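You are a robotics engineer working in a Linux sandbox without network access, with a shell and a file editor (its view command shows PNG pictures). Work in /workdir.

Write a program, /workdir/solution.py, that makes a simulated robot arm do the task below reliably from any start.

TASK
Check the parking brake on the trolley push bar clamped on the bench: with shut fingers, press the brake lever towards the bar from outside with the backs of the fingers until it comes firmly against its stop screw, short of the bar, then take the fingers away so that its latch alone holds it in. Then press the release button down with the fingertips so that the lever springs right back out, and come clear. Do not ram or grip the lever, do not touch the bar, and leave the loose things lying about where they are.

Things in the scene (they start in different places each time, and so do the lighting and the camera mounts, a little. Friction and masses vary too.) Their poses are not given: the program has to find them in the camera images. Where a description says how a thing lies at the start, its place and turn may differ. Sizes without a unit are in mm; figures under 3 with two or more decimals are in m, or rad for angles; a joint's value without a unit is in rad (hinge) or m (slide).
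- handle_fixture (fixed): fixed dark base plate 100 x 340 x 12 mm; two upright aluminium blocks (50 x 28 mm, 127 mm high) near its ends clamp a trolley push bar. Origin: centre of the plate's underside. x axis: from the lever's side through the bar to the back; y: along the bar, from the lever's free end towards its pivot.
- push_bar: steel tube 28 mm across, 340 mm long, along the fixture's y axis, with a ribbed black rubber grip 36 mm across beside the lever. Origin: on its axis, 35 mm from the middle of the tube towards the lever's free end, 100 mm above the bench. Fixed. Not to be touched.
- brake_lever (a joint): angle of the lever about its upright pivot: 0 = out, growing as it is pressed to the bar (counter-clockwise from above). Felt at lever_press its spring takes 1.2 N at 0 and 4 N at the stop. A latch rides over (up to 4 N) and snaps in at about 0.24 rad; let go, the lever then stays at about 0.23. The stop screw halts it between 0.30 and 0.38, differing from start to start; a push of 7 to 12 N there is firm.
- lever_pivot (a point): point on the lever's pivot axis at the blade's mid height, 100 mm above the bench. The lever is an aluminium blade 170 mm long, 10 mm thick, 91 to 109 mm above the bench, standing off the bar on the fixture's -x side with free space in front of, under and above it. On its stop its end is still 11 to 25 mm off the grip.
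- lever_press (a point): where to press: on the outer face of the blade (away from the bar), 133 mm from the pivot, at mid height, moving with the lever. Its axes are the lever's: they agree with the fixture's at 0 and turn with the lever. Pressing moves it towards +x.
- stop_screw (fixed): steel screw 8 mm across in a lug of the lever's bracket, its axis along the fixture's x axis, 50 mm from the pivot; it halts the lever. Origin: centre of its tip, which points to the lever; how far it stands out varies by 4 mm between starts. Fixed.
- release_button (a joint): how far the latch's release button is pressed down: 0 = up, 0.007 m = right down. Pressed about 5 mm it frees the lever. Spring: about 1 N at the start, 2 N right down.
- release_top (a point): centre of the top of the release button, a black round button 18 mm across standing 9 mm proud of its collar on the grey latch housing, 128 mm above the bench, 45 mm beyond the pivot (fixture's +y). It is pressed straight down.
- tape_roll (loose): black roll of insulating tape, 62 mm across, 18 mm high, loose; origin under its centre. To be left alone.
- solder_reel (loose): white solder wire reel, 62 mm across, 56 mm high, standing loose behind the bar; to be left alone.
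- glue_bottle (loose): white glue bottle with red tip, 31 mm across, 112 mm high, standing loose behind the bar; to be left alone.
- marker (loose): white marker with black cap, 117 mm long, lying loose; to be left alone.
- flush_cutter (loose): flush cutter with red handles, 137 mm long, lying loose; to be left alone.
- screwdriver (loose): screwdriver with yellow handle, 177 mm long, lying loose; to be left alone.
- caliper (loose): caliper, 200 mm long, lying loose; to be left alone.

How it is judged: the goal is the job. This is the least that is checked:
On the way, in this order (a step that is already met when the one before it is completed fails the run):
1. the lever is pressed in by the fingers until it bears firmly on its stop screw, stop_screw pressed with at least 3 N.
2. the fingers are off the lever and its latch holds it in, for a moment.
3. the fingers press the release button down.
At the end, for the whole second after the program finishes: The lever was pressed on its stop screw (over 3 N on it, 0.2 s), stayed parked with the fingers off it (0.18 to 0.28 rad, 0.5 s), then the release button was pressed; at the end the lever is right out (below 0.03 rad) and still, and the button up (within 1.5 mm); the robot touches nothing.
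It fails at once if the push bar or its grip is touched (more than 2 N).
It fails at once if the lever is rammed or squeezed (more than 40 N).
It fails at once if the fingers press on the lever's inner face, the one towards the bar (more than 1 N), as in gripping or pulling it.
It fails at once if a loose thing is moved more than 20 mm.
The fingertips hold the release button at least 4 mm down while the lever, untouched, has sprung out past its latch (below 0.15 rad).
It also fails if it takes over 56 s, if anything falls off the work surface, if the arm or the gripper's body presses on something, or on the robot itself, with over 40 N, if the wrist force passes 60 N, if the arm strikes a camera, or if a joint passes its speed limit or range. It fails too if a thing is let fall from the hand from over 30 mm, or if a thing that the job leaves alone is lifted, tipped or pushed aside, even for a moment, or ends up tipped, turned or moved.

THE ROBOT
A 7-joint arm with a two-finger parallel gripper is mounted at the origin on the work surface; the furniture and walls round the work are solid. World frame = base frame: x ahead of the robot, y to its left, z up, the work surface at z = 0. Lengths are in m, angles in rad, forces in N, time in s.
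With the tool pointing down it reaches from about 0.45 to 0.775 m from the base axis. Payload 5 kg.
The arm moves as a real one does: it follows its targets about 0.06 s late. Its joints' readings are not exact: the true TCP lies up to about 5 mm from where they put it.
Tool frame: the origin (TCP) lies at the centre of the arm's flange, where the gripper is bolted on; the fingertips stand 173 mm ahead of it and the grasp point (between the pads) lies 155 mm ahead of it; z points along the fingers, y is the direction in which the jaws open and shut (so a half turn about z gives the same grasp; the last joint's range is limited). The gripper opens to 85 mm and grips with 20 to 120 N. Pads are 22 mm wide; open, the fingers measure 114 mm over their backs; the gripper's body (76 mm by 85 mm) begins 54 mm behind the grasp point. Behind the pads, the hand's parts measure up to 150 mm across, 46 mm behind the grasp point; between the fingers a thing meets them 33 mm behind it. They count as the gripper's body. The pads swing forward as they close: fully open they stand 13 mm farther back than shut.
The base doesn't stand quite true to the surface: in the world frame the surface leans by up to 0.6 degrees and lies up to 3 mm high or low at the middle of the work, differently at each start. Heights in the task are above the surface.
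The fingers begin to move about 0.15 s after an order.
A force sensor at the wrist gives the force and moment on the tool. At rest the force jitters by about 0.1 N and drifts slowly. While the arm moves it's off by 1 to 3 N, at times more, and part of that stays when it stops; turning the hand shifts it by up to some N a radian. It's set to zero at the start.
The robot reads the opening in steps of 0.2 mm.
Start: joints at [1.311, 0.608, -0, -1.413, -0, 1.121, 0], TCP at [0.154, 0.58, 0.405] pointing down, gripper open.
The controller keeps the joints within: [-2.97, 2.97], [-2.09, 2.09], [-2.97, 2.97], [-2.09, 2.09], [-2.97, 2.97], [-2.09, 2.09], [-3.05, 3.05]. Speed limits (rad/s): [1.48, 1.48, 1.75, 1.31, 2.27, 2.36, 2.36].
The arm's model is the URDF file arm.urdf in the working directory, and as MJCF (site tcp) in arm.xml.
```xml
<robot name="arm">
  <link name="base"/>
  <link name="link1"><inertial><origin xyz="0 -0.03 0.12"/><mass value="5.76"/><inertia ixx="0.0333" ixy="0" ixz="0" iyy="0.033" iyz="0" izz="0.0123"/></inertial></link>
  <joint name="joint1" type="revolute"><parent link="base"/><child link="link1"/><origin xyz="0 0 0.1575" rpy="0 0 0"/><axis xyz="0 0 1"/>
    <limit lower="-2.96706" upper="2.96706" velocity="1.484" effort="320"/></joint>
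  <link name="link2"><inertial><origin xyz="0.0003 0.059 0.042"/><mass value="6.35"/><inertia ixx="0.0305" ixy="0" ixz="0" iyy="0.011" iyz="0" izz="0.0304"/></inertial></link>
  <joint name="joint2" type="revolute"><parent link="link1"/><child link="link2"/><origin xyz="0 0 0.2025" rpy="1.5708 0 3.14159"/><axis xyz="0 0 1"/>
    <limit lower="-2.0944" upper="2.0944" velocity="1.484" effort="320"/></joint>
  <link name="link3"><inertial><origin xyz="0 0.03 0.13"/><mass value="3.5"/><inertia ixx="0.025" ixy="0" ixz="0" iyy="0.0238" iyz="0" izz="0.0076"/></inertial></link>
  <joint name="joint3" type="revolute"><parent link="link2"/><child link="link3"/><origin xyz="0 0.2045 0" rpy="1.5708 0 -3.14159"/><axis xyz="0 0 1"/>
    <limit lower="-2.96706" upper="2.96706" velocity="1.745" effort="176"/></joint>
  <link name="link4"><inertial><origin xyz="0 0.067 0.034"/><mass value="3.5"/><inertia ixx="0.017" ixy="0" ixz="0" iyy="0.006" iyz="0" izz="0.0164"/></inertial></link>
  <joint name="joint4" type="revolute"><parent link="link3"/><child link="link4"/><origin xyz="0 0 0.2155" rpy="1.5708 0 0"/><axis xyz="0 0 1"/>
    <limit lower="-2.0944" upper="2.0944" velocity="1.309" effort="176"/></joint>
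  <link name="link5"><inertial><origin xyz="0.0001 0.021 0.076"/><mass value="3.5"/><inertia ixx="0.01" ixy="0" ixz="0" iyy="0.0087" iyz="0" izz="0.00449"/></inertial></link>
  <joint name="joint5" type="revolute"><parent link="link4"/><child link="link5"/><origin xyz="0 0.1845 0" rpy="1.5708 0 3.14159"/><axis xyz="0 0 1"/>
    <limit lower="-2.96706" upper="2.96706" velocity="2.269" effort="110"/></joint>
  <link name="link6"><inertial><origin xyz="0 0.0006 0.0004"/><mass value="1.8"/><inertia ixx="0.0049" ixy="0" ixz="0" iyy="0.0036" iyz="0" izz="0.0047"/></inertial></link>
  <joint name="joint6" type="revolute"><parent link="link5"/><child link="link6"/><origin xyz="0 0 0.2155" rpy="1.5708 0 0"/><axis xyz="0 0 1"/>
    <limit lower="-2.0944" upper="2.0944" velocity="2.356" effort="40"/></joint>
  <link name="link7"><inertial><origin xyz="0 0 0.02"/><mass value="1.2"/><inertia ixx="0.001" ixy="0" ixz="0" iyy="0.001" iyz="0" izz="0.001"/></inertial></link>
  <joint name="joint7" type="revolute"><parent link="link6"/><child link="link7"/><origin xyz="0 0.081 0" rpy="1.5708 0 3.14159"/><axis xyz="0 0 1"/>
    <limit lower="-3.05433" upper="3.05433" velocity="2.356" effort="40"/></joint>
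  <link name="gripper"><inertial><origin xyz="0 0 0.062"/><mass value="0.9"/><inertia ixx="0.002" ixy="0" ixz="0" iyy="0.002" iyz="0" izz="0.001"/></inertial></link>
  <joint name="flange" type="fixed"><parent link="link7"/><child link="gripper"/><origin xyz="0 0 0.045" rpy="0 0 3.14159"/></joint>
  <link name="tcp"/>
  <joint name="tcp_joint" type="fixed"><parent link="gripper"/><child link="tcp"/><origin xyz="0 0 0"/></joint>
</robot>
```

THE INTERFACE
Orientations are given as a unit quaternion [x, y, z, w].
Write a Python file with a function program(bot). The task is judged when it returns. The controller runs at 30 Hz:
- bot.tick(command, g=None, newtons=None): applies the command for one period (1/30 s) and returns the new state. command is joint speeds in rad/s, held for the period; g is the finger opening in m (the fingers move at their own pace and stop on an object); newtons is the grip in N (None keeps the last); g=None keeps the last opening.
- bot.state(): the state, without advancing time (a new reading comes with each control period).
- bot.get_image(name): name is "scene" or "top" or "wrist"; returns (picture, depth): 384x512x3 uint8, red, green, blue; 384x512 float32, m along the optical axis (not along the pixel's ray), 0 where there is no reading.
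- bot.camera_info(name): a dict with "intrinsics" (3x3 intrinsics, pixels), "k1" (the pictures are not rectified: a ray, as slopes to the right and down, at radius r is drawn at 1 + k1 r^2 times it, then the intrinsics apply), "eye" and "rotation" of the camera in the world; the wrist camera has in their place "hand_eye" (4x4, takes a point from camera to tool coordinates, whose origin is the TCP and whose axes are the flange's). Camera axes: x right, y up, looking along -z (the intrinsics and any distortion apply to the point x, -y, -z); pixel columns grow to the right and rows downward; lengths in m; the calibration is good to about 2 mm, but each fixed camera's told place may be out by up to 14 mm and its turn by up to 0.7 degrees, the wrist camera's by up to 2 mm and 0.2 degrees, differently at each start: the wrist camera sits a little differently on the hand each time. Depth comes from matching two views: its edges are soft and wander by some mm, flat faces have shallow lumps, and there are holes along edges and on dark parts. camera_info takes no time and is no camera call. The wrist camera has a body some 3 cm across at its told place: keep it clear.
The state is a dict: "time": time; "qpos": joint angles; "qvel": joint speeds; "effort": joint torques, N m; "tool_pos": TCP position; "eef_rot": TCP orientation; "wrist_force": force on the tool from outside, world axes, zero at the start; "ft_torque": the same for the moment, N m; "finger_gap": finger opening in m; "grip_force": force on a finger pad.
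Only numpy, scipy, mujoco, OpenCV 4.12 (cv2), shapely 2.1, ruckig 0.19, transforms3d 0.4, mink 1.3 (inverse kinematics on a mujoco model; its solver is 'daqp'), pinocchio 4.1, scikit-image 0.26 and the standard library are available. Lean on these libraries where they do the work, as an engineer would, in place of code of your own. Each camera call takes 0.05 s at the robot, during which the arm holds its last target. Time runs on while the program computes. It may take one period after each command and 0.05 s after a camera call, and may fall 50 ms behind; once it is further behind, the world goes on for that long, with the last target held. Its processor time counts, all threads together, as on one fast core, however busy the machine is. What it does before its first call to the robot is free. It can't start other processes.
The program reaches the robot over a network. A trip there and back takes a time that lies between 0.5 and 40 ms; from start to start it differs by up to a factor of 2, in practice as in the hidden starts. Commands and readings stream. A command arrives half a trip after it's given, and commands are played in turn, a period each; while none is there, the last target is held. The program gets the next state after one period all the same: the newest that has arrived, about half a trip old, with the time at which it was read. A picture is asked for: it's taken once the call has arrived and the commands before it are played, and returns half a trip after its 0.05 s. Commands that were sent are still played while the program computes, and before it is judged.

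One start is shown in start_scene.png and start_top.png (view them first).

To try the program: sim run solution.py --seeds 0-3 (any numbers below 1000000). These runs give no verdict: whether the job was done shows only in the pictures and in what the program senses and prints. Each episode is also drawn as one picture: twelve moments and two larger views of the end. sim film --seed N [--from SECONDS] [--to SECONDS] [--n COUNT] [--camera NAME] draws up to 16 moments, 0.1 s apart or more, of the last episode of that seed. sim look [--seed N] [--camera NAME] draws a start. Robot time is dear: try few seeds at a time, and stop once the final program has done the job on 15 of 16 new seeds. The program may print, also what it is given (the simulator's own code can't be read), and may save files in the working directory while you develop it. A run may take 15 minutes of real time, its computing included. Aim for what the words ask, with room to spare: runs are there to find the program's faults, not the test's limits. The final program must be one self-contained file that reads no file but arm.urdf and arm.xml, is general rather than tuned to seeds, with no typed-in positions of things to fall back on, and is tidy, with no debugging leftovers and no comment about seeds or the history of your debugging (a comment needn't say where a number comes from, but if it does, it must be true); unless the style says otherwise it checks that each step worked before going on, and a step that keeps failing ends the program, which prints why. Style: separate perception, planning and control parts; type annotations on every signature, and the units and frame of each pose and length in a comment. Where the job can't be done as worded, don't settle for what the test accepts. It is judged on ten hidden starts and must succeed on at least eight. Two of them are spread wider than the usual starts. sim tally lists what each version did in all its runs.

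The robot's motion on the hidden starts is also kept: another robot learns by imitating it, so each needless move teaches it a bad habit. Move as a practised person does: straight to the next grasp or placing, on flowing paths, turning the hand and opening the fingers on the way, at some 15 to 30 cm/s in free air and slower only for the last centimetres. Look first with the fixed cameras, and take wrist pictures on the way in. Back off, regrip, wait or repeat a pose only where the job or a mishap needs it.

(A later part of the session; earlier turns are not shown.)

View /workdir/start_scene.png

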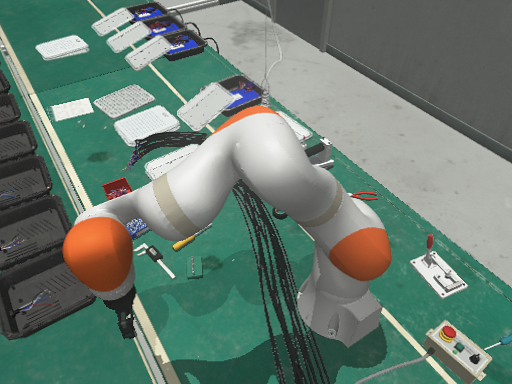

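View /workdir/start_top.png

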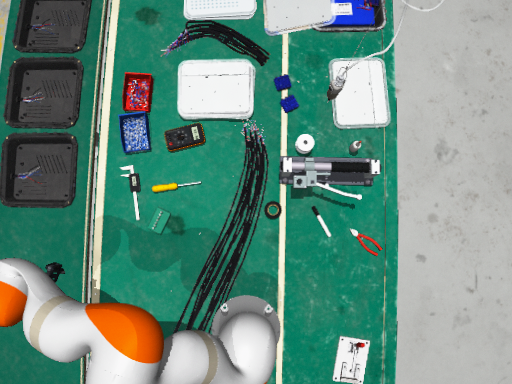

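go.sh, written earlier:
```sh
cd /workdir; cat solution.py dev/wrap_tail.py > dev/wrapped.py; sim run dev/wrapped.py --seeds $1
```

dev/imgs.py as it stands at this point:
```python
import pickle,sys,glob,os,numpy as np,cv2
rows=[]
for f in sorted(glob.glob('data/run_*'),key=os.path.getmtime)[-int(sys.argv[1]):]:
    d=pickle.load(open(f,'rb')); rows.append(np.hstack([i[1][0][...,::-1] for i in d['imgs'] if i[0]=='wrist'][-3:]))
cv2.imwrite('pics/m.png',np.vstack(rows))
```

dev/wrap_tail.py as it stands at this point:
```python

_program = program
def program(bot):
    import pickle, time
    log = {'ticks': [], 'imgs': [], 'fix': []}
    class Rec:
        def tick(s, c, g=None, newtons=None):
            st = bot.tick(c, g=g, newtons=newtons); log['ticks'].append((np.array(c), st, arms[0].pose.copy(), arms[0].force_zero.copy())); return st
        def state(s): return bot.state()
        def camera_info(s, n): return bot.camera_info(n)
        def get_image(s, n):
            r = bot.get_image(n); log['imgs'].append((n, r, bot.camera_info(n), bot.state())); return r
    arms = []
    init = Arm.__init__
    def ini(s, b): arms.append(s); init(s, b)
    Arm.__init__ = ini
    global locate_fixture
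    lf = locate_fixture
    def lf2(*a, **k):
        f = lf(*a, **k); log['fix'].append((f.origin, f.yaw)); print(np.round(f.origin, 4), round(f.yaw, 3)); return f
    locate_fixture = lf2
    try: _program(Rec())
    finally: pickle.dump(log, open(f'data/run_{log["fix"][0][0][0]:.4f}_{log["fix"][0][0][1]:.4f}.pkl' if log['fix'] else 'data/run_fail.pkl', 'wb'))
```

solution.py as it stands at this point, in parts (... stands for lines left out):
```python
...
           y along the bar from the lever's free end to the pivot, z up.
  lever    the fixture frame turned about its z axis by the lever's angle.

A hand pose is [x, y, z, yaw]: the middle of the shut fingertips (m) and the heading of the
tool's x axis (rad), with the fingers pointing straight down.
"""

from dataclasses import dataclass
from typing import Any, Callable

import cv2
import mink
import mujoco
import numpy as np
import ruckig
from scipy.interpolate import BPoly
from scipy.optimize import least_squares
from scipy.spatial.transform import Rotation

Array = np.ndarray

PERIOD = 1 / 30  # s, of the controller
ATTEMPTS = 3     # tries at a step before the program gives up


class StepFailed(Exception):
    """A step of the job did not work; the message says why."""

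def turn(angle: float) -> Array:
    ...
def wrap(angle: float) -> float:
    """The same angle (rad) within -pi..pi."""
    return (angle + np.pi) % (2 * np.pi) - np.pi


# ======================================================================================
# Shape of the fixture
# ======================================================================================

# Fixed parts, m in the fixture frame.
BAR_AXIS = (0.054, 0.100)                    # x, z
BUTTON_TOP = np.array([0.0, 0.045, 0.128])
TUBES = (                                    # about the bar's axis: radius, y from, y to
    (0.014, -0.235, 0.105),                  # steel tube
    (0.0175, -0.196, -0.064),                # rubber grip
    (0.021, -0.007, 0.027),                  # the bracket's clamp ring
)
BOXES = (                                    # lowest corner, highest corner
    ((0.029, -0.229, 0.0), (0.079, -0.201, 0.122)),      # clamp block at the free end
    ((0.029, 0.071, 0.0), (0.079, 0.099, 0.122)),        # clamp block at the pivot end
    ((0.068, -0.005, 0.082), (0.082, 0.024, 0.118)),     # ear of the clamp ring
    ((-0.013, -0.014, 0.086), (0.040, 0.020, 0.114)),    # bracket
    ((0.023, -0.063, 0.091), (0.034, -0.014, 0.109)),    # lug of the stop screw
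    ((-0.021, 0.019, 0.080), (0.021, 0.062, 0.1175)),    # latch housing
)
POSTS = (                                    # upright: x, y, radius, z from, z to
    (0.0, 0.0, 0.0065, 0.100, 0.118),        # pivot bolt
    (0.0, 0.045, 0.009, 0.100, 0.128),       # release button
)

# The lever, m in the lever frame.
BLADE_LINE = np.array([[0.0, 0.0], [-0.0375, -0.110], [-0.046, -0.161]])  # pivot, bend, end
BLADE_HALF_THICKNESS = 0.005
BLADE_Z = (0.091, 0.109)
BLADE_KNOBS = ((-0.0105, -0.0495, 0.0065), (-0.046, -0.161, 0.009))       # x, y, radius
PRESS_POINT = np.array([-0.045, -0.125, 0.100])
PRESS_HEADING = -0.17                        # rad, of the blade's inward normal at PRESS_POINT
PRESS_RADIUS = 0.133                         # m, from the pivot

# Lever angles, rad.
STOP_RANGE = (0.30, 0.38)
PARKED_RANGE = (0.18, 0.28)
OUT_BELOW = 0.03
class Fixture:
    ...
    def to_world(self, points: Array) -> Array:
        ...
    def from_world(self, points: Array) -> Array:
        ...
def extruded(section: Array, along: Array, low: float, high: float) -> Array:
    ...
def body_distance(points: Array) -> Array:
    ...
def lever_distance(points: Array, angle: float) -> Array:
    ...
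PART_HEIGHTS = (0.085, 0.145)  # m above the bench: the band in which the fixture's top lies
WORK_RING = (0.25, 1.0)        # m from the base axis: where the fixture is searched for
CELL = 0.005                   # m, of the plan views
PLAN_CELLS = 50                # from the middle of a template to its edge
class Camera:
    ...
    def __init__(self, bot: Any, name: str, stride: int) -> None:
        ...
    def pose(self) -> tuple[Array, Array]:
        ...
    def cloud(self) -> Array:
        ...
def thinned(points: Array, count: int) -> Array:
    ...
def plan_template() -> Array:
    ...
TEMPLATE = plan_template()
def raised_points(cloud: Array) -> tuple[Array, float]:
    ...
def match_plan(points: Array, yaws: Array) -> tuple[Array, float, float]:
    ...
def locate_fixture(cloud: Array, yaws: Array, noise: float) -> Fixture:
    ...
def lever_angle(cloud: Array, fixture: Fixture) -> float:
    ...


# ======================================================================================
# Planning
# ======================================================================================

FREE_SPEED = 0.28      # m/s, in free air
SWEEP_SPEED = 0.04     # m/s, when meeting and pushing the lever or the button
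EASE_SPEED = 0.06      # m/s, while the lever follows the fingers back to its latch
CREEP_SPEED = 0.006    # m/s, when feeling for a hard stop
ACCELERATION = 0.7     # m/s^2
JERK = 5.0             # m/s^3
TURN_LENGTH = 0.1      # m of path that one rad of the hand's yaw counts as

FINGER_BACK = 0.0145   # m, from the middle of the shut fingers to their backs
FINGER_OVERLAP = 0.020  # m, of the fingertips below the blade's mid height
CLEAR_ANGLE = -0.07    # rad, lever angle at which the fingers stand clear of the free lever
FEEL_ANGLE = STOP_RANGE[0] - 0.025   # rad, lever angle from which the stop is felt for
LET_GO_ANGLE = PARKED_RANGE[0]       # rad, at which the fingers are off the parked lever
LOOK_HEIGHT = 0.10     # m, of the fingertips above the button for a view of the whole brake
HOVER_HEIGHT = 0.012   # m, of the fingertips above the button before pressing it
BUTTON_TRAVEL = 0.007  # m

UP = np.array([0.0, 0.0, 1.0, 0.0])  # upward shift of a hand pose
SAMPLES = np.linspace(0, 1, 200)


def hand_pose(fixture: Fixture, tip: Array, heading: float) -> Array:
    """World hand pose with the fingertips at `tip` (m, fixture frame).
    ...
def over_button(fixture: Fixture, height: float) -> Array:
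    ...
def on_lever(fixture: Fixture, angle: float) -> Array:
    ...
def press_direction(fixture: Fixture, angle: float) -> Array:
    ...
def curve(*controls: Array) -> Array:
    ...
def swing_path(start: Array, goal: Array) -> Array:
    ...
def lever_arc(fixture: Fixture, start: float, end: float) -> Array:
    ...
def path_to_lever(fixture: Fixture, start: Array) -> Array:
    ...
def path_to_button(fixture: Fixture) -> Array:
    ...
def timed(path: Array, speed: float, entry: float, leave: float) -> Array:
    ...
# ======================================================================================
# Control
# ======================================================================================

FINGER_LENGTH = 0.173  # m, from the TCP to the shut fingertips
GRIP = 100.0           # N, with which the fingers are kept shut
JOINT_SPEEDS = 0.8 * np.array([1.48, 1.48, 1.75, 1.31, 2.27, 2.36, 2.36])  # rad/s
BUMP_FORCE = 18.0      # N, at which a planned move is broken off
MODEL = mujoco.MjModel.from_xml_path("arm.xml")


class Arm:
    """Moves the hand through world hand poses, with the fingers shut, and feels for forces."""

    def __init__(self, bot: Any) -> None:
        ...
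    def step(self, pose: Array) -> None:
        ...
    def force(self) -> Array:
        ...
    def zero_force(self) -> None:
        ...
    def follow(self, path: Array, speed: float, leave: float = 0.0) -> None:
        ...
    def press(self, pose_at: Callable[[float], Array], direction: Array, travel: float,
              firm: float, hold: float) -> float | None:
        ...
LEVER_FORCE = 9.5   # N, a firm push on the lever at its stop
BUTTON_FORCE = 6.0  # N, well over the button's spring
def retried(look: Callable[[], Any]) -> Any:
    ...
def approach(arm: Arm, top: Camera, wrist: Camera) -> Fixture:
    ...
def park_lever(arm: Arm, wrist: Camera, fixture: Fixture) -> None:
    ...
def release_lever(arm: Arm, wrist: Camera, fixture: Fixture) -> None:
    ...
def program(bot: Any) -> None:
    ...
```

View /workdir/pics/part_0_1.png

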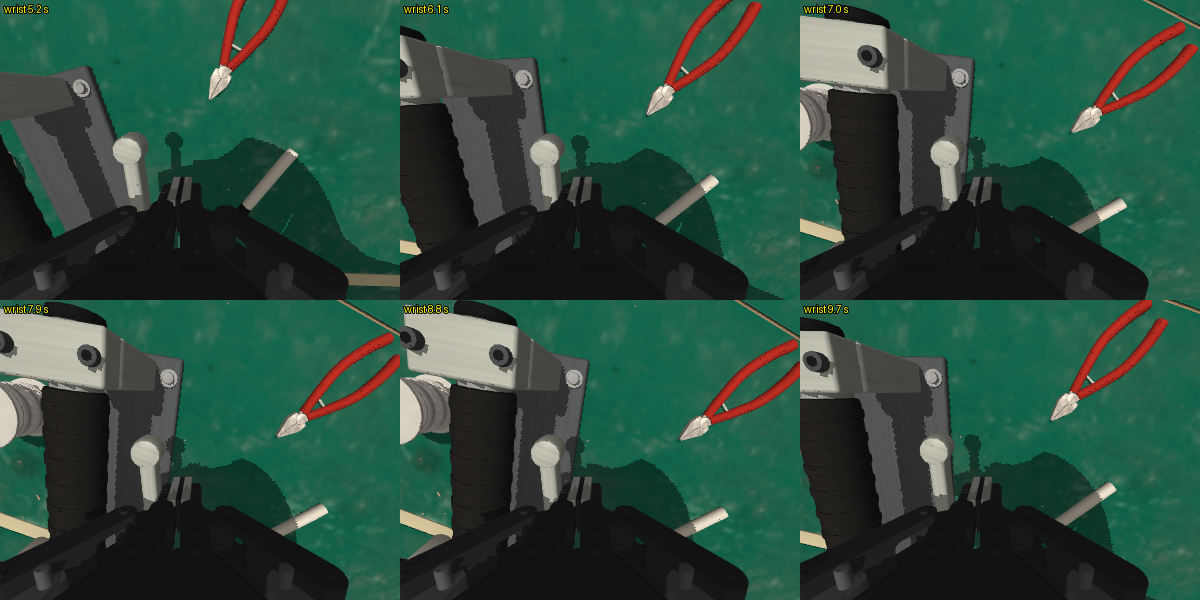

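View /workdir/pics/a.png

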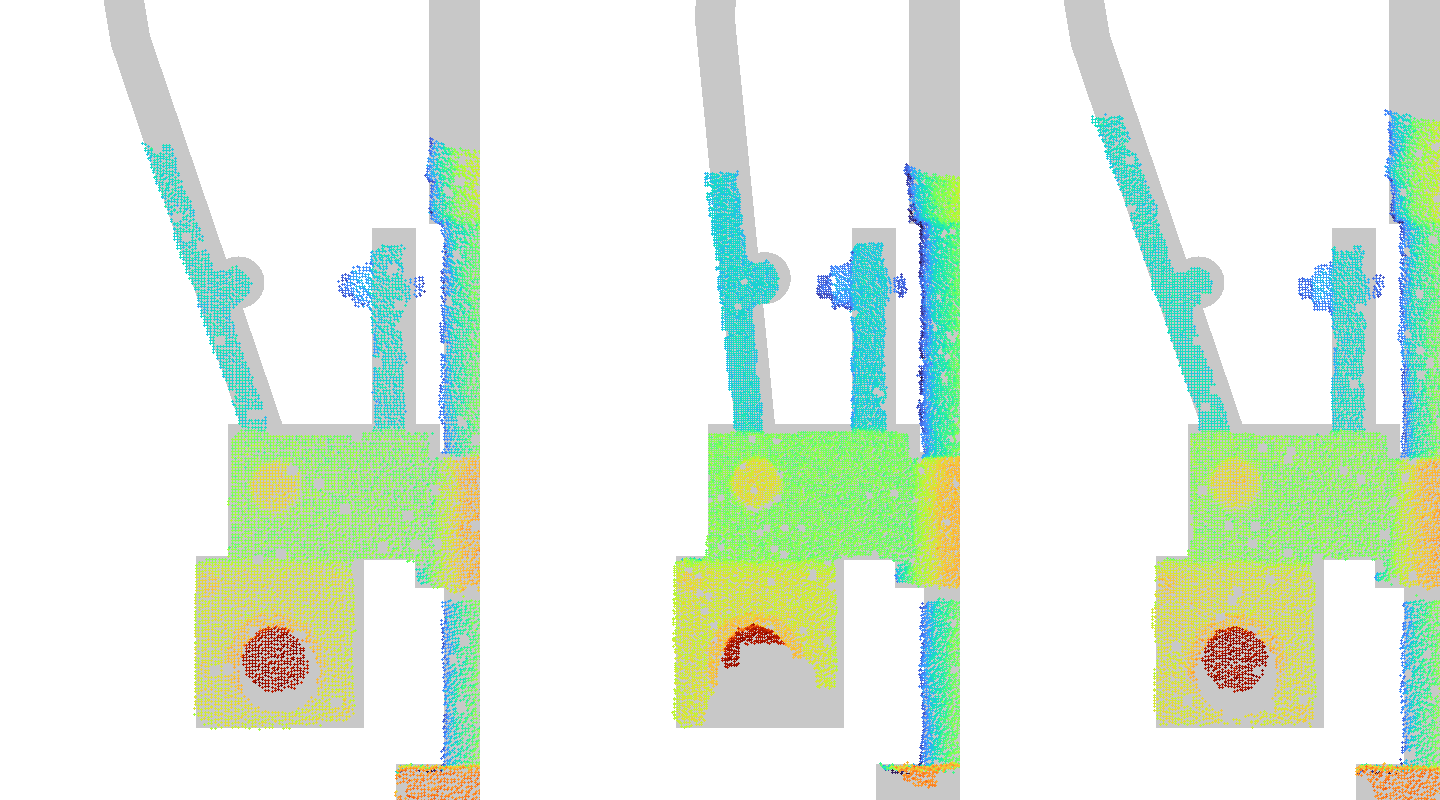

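```bash
cd /workdir; python - <<'E'
s=open('solution.py').read()
def rep(a,b):
    global s
    assert s.count(a)==1,a
    s=s.replace(a,b)
rep("BAR_AXIS = (0.054, 0.100)","BAR_AXIS = (0.055, 0.100)")
rep("((0.029, -0.229, 0.0), (0.079, -0.201, 0.122))","((0.030, -0.229, 0.0), (0.080, -0.201, 0.122))")
rep("((0.029, 0.071, 0.0), (0.079, 0.099, 0.122))","((0.030, 0.071, 0.0), (0.080, 0.099, 0.122))")
rep("((0.068, -0.005, 0.082), (0.082, 0.024, 0.118))","((0.069, -0.005, 0.082), (0.083, 0.024, 0.118))")
rep("((0.023, -0.063, 0.091), (0.034, -0.014, 0.109))","((0.024, -0.062, 0.091), (0.034, -0.014, 0.109))")
rep("[-0.0375, -0.110], [-0.046, -0.161]])","[-0.038, -0.110], [-0.0465, -0.161]])")
rep("((-0.0105, -0.0495, 0.0065), (-0.046, -0.161, 0.009))       #","((-0.0115, -0.0495, 0.0065), (-0.0465, -0.161, 0.009))      #")
rep("PRESS_POINT = np.array([-0.045, -0.125, 0.100])","PRESS_POINT = np.array([-0.0455, -0.125, 0.100])")
rep("SWEEP_SPEED = 0.04 ","SWEEP_SPEED = 0.05 ")
rep("CREEP_SPEED = 0.006    # m/s, when feeling for a hard stop\n","")
rep("BUTTON_TRAVEL = 0.007  # m\n","FEEL_DEPTH = 0.003     # m, of the button's travel, from which its end is felt for\nCLEAR_HEIGHT = 0.07    # m, of the fingertips above the button at the end\n")
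rep("BUTTON_TOP = np.array([0.0, 0.045, 0.128])\n","BUTTON_TOP = np.array([0.0, 0.045, 0.128])\nBUTTON_TRAVEL = 0.007\n")
a=s.index("MODEL = mujoco"); 
s=s[:a]+'''FELT_FORCE = 2.0       # N, of sudden rise in a push that marks a hard stop
SETTLING_TIME = 0.22   # s, of the force control against a hard stop
MODEL = mujoco.MjModel.from_xml_path("arm.xml")


@dataclass(frozen=True)
class Push:
    """How to push a sprung part on to its hard stop."""

    speed: float      # m/s, while feeling for the stop
    stiffness: float  # N/m, of the arm and fingers against the stop
    force: float      # N, on top of what the part's spring takes
    hold: float       # s, for which that force is kept up


class Arm:
    """Moves the hand through world hand poses, with the fingers shut, and feels for forces."""

    def __init__(self, bot: Any) -> None:
        self.bot = bot
        self.state = bot.state()
        self.joints = mink.Configuration(MODEL, np.array(self.state["qpos"]))
        self.reach = mink.FrameTask("tcp", "site", position_cost=1.0, orientation_cost=0.2)
        self.elbow_up = mink.PostureTask(MODEL, cost=0.01 * np.array([0, 0, 1, 0, 1, 0, 0]))
        self.elbow_up.set_target(np.zeros(7))
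        self.limits = [mink.ConfigurationLimit(MODEL, min_distance_from_limits=0.02)]
        tool = Rotation.from_quat(self.state["eef_rot"]).as_matrix()
        tip = self.state["tool_pos"] + FINGER_LENGTH * tool[:, 2]
        self.pose = np.r_[tip, np.arctan2(tool[1, 0], tool[0, 0])]  # last ordered, world
        self.speed = 0.0                                            # m/s, along the last path

    def step(self, pose: Array) -> None:
        """Go to a nearby world hand pose in one period."""
        rotation = mink.SO3.from_matrix(turn(pose[3]) @ np.diag([1.0, -1.0, -1.0]))
        self.reach.set_target(mink.SE3.from_rotation_and_translation(
            rotation, (pose + FINGER_LENGTH * UP)[:3]))
        before = self.joints.q
        for _ in range(2):
            self.joints.integrate_inplace(mink.solve_ik(
                self.joints, [self.reach, self.elbow_up], PERIOD, "daqp", damping=1e-8,
                limits=self.limits), PERIOD)
        speeds = (self.joints.q - before) / PERIOD
        speeds /= max(1.0, np.max(np.abs(speeds) / JOINT_SPEEDS))
        self.joints.update(before + speeds * PERIOD)
        self.pose = pose
        self.state = self.bot.tick(speeds, g=0.0, newtons=GRIP)

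    def bumped(self) -> bool:
        """Whether the hand bears on something harder than the job ever needs."""
        return bool(np.linalg.norm(self.state["wrist_force"]) > BUMP_FORCE)

    def follow(self, path: Array, speed: float, leave: float = 0.0) -> None:
        """Run along a path of world hand poses at up to `speed`, ending at `leave` (m/s)."""
        poses = timed(path, speed, self.speed, leave)
        for index, pose in enumerate(poses):
            self.step(pose)
            if self.bumped():
                for earlier in poses[index::-1][:10]:
                    self.step(earlier)
                raise StepFailed(f"the hand met something at {np.round(pose[:3], 3)} m")
        self.speed = leave

    def press(self, pose_at: Callable[[float], Array], direction: Array, travel: float,
              push: Push) -> tuple[float, bool]:
        """Creep on to a hard stop within `travel` (m) and bear on it.

        `pose_at` gives the world hand pose after a distance (m) and `direction` is the push's
        unit vector (world). The force is counted from its level just before the stop, which
        takes out both the spring and the sensor's offset.
        Returns the distance gone (m), and whether the force was reached and held.
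        """
        gone, held, self.speed = 0.0, 0.0, 0.0
        before_stop = deque([-self.state["wrist_force"] @ direction], maxlen=10)  # N
        for _ in range(round((travel / push.speed + push.hold + 2.0) / PERIOD)):
            force = -self.state["wrist_force"] @ direction
            rise = force - np.median(before_stop)
            if rise < FELT_FORCE and not self.bumped():
                before_stop.append(force)
                speed = push.speed
            else:
                speed = (push.force - rise) / (push.stiffness * SETTLING_TIME)
            held = held + PERIOD if abs(rise - push.force) < 0.4 * push.force else 0.0
            if held >= push.hold or gone >= travel:
                break
            gone += speed * PERIOD
            self.step(pose_at(gone))
        return gone, held >= push.hold


# ======================================================================================
# The job
# ======================================================================================

LEVER_PUSH = Push(speed=0.006, stiffness=6500.0, force=5.5, hold=0.5)    # 9.5 N with the spring
BUTTON_PUSH = Push(speed=0.004, stiffness=28000.0, force=4.5, hold=0.3)  # 6.5 N with the spring
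ANGLE_DOUBT = 0.06   # rad, by which the lever may be from where the fixture's pose puts it
DEPTH_DOUBT = 0.005  # m, likewise for the height of the button


def retried(look: Callable[[], Result]) -> Result:
    """The result of a look, taken again if the picture was of no use."""
    for _ in range(ATTEMPTS - 1):
        try:
            return look()
        except StepFailed as failure:
            print(f"looking again: {failure}")
    return look()


def survey(cloud: Array, rough: Fixture) -> tuple[Fixture, float]:
    """The fixture's exact pose and the angle (rad) read for its free lever, from a close cloud."""
    fixture = locate_fixture(cloud, rough.yaw + np.radians([-3, 0, 3]), noise=0.0015)
    rest = lever_angle(cloud, fixture)
    if abs(rest) > ANGLE_DOUBT:
        raise StepFailed(f"the lever is not out: it stands at {rest:.2f} rad")
    return fixture, rest


def approach(arm: Arm, top: Camera) -> Fixture:
    """Find the fixture roughly with the top camera and swing over it, shutting the fingers."""
    all_round = np.radians(np.arange(-180, 180, 6))
    rough = retried(lambda: locate_fixture(top.cloud(), all_round, noise=0.004))
    arm.follow(swing_path(arm.pose, over_button(rough, LOOK_HEIGHT)), FREE_SPEED)
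    if arm.state["finger_gap"] > 0.002:
        raise StepFailed("the fingers did not shut")
    return rough


def park_lever(arm: Arm, fixture: Fixture, read_lever: Callable[[], float]) -> None:
    """Press the lever firmly on its stop, let go, and see from above the button that it stays."""
    for _ in range(ATTEMPTS):
        arm.follow(path_to_lever(fixture, arm.pose), FREE_SPEED, leave=SWEEP_SPEED)
        arm.follow(lever_arc(fixture, CLEAR_ANGLE, FEEL_ANGLE), SWEEP_SPEED, LEVER_PUSH.speed)
        gone, firm = arm.press(
            lambda s: on_lever(fixture, FEEL_ANGLE + s / PRESS_RADIUS),
            press_direction(fixture, np.mean(STOP_RANGE)),
            (STOP_RANGE[1] + ANGLE_DOUBT - FEEL_ANGLE) * PRESS_RADIUS, LEVER_PUSH)
        reached = FEEL_ANGLE + gone / PRESS_RADIUS
        arm.follow(lever_arc(fixture, reached, LET_GO_ANGLE), EASE_SPEED, leave=EASE_SPEED)
        arm.follow(path_to_button(fixture), FREE_SPEED)
        angle = retried(read_lever)
        print(f"lever pressed to {reached:.2f} rad, {'firm on' if firm else 'not on'} its stop; "
              f"let go, it stands at {angle:.2f} rad")
        if firm and PARKED_RANGE[0] < angle < PARKED_RANGE[1]:
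            return
    raise StepFailed("the lever would not both meet its stop and stay parked")


def release_lever(arm: Arm, fixture: Fixture, read_lever: Callable[[], float]) -> None:
    """Press the button right down, come clear, and see that the lever has sprung out."""
    start = over_button(fixture, -FEEL_DEPTH)
    for _ in range(ATTEMPTS):
        arm.follow(curve(arm.pose, start), SWEEP_SPEED, leave=BUTTON_PUSH.speed)
        gone, firm = arm.press(lambda s: start - s * UP, -UP[:3],
                               BUTTON_TRAVEL + DEPTH_DOUBT - FEEL_DEPTH, BUTTON_PUSH)
        arm.follow(curve(arm.pose, over_button(fixture, CLEAR_HEIGHT)), FREE_SPEED)
        angle = retried(read_lever)
        print(f"button pressed {1000 * (FEEL_DEPTH + gone):.1f} mm, "
              f"{'right' if firm else 'not right'} down; the lever stands at {angle:.2f} rad")
        if angle < OUT_BELOW:
            return
    raise StepFailed("the lever would not spring out")


def program(bot: Any) -> None:
    """Do the brake check, or print why it could not be done."""
    top, wrist = Camera(bot, "top", stride=1), Camera(bot, "wrist", stride=2)
    arm = Arm(bot)
    try:
        rough = approach(arm, top)
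        fixture, rest = retried(lambda: survey(wrist.cloud(), rough))

        def read_lever() -> float:
            """How far (rad) the lever now stands from its rest."""
            return lever_angle(wrist.cloud(), fixture) - rest

        park_lever(arm, fixture, read_lever)
        release_lever(arm, fixture, read_lever)
    except StepFailed as failure:
        print(f"stopped: {failure}")
    else:
        print("brake checked")
'''
rep("from dataclasses import dataclass\nfrom typing import Any, Callable\n","from collections import deque\nfrom dataclasses import dataclass\nfrom typing import Any, Callable, TypeVar\n")
rep("Array = np.ndarray\n",'Array = np.ndarray\nResult = TypeVar("Result")\n')
rep("BUMP_FORCE = 18.0 ","BUMP_FORCE = 22.0 ")
open('solution.py','w').write(s)
E
sed -i 's/arms\[0\].force_zero.copy()/np.zeros(3)/' dev/wrap_tail.py
cat > dev/summ.py <<'E'
import pickle,sys,glob,os,numpy as np
from scipy.spatial.transform import Rotation as Rot
for f in sorted(glob.glob('data/run_*'),key=os.path.getmtime)[-int(sys.argv[1]):]:
    d=pickle.load(open(f,'rb')); o,yaw=d['fix'][-1]; R=Rot.from_euler('z',yaw).as_matrix()
    T=np.array([s['time'] for c,s,p,z in d['ticks']]); G=np.array([s['grip_force'] for c,s,p,z in d['ticks']])
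    r=Rot.from_quat([s['eef_rot'] for c,s,p,z in d['ticks']]).as_matrix()
    tip=(np.array([s['tool_pos'] for c,s,p,z in d['ticks']])+.173*r[:,:,2]-o)@R*1000
    ang=np.arctan2(r[:,1,0],r[:,0,0])-yaw+np.pi/2+.17
    F=np.array([s['wrist_force'] for c,s,p,z in d['ticks']]); Fy=np.einsum('ni,ni->n',F,r[:,:,1])
    q=np.array([s['qpos'] for c,s,p,z in d['ticks']])
    L=np.where((G>0.2)&(tip[:,2]<100))[0]; Bt=np.where((G>0.1)&(tip[:,2]>110)&(tip[:,2]<135))[0]
    k=L[np.argmax(ang[L])]; hi=L[G[L]>0.8*G[k]]; kb=Bt[np.argmin(tip[Bt,2])]; hb=Bt[G[Bt]>1.8]
    print(f[9:-4],f"r {np.hypot(*(o+R@[0,.045,0])[:2]):.3f} yaw {yaw:+.2f} touch {ang[L[0]]:+.3f} stop {ang[k]:.3f} off {ang[L[-1]]:.3f} | push(raw) {np.median(Fy[hi]):.1f} pk {Fy[L].max():.1f} pad {np.median(G[hi]):.1f}/{G[L].max():.1f} {len(hi)/30:.2f}s | btn bottom {128-tip[kb,2]:.1f} Fz {F[hb[-3],2]:.1f} pk {F[Bt,2].max():.1f} {len(hb)/30:.2f}s | q4 {q[:,3].min():.2f} T {T[-1]:.1f} toperr {np.linalg.norm((d['fix'][0][0]-o)[:2])*1000:.0f}")
E
bash dev/go.sh 2-5; python dev/summ.py 4; python dev/imgs.py 4
```

View /workdir/pics/m.png

```text
seed 2: ran (15.0 s, 0.1 s of it while the program computed)
  peaks (forces smoothed over 0.04 s; joint_speed as a share of its limit): {'wrist_N': 11.31, 'joint_speed': 0.36}
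  printed:
    [ 0.5173 -0.161   0.0082] -0.213
    [ 0.5068 -0.162  -0.0009] -0.188
    lever pressed to 0.35 rad, firm on its stop; let go, it stands at 0.23 rad
    button pressed 6.4 mm, right down; the lever stands at -0.01 rad
    brake checked
seed 3: ran (14.51 s, 0.11 s of it while the program computed)
  peaks (forces smoothed over 0.04 s; joint_speed as a share of its limit): {'wrist_N': 11.81, 'joint_speed': 0.37}
  printed:
    [ 0.4615 -0.2542  0.0072] -0.193
    [ 0.4629 -0.2399 -0.0011] -0.18
    lever pressed to 0.31 rad, firm on its stop; let go, it stands at 0.23 rad
    button pressed 7.9 mm, right down; the lever stands at 0.00 rad
    brake checked
seed 4: ran (14.67 s, 0.08 s of it while the program computed)
  peaks (forces smoothed over 0.04 s; joint_speed as a share of its limit): {'wrist_N': 10.08, 'joint_speed': 0.39}
  printed:
    [ 0.4608 -0.1336 -0.0076] 0.088
    [ 0.4759 -0.1355  0.0032] 0.107
    lever pressed to 0.35 rad, firm on its stop; let go, it stands at 0.24 rad
    button pressed 6.0 mm, right down; the lever stands at 0.01 rad
    brake checked
seed 5: ran (16.96 s, 0.11 s of it while the program computed)
  peaks (forces smoothed over 0.04 s; joint_speed as a share of its limit): {'wrist_N': 10.23, 'joint_speed': 0.36}
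  printed:
    [ 0.4613 -0.2142 -0.0163] 0.062
    [ 0.4664 -0.2115 -0.0022] 0.09
    lever pressed to 0.31 rad, firm on its stop; let go, it stands at 0.23 rad
    button pressed 4.8 mm, not right down; the lever stands at 0.00 rad
    brake checked
seed 2 drawn, picture: /workdir/pics/film_7_2.png
seed 3 drawn, picture: /workdir/pics/film_7_3.png
seed 4 drawn, picture: /workdir/pics/film_7_4.png
seed 5 drawn, picture: /workdir/pics/film_7_5.png
4 run
0.4615_-0.2542 r 0.510 yaw -0.18 touch -0.011 stop 0.305 off 0.216 | push(raw) 9.1 pk 9.5 pad 4.5/4.8 0.63s | btn bottom 7.8 Fz 6.1 pk 10.0 0.70s | q4 -1.84 T 13.1 toperr 14
0.5173_-0.1610 r 0.528 yaw -0.19 touch -0.001 stop 0.350 off 0.227 | push(raw) 9.6 pk 9.8 pad 4.8/4.8 0.60s | btn bottom 6.4 Fz 6.7 pk 11.1 0.73s | q4 -1.88 T 13.6 toperr 11
0.4608_-0.1336 r 0.480 yaw +0.11 touch -0.011 stop 0.349 off 0.227 | push(raw) 7.7 pk 8.3 pad 4.5/4.8 0.60s | btn bottom 6.0 Fz 6.4 pk 10.3 0.67s | q4 -1.90 T 13.3 toperr 15
Traceback (most recent call last):
  File "/workdir/dev/summ.py", line 13, in <module>
    print(f[9:-4],f"r {np.hypot(*(o+R@[0,.045,0])[:2]):.3f} yaw {yaw:+.2f} touch {ang[L[0]]:+.3f} stop {ang[k]:.3f} off {ang[L[-1]]:.3f} | push(raw) {np.median(Fy[hi]):.1f} pk {Fy[L].max():.1f} pad {np.median(G[hi]):.1f}/{G[L].max():.1f} {len(hi)/30:.2f}s | btn bottom {128-tip[kb,2]:.1f} Fz {F[hb[-3],2]:.1f} pk {F[Bt,2].max():.1f} {len(hb)/30:.2f}s | q4 {q[:,3].min():.2f} T {T[-1]:.1f} toperr {np.linalg.norm((d['fix'][0][0]-o)[:2])*1000:.0f}")
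                                                                                                                                                                                                                                                                                                       ~~^^^^
IndexError: index -3 is out of bounds for axis 0 with size 0
```

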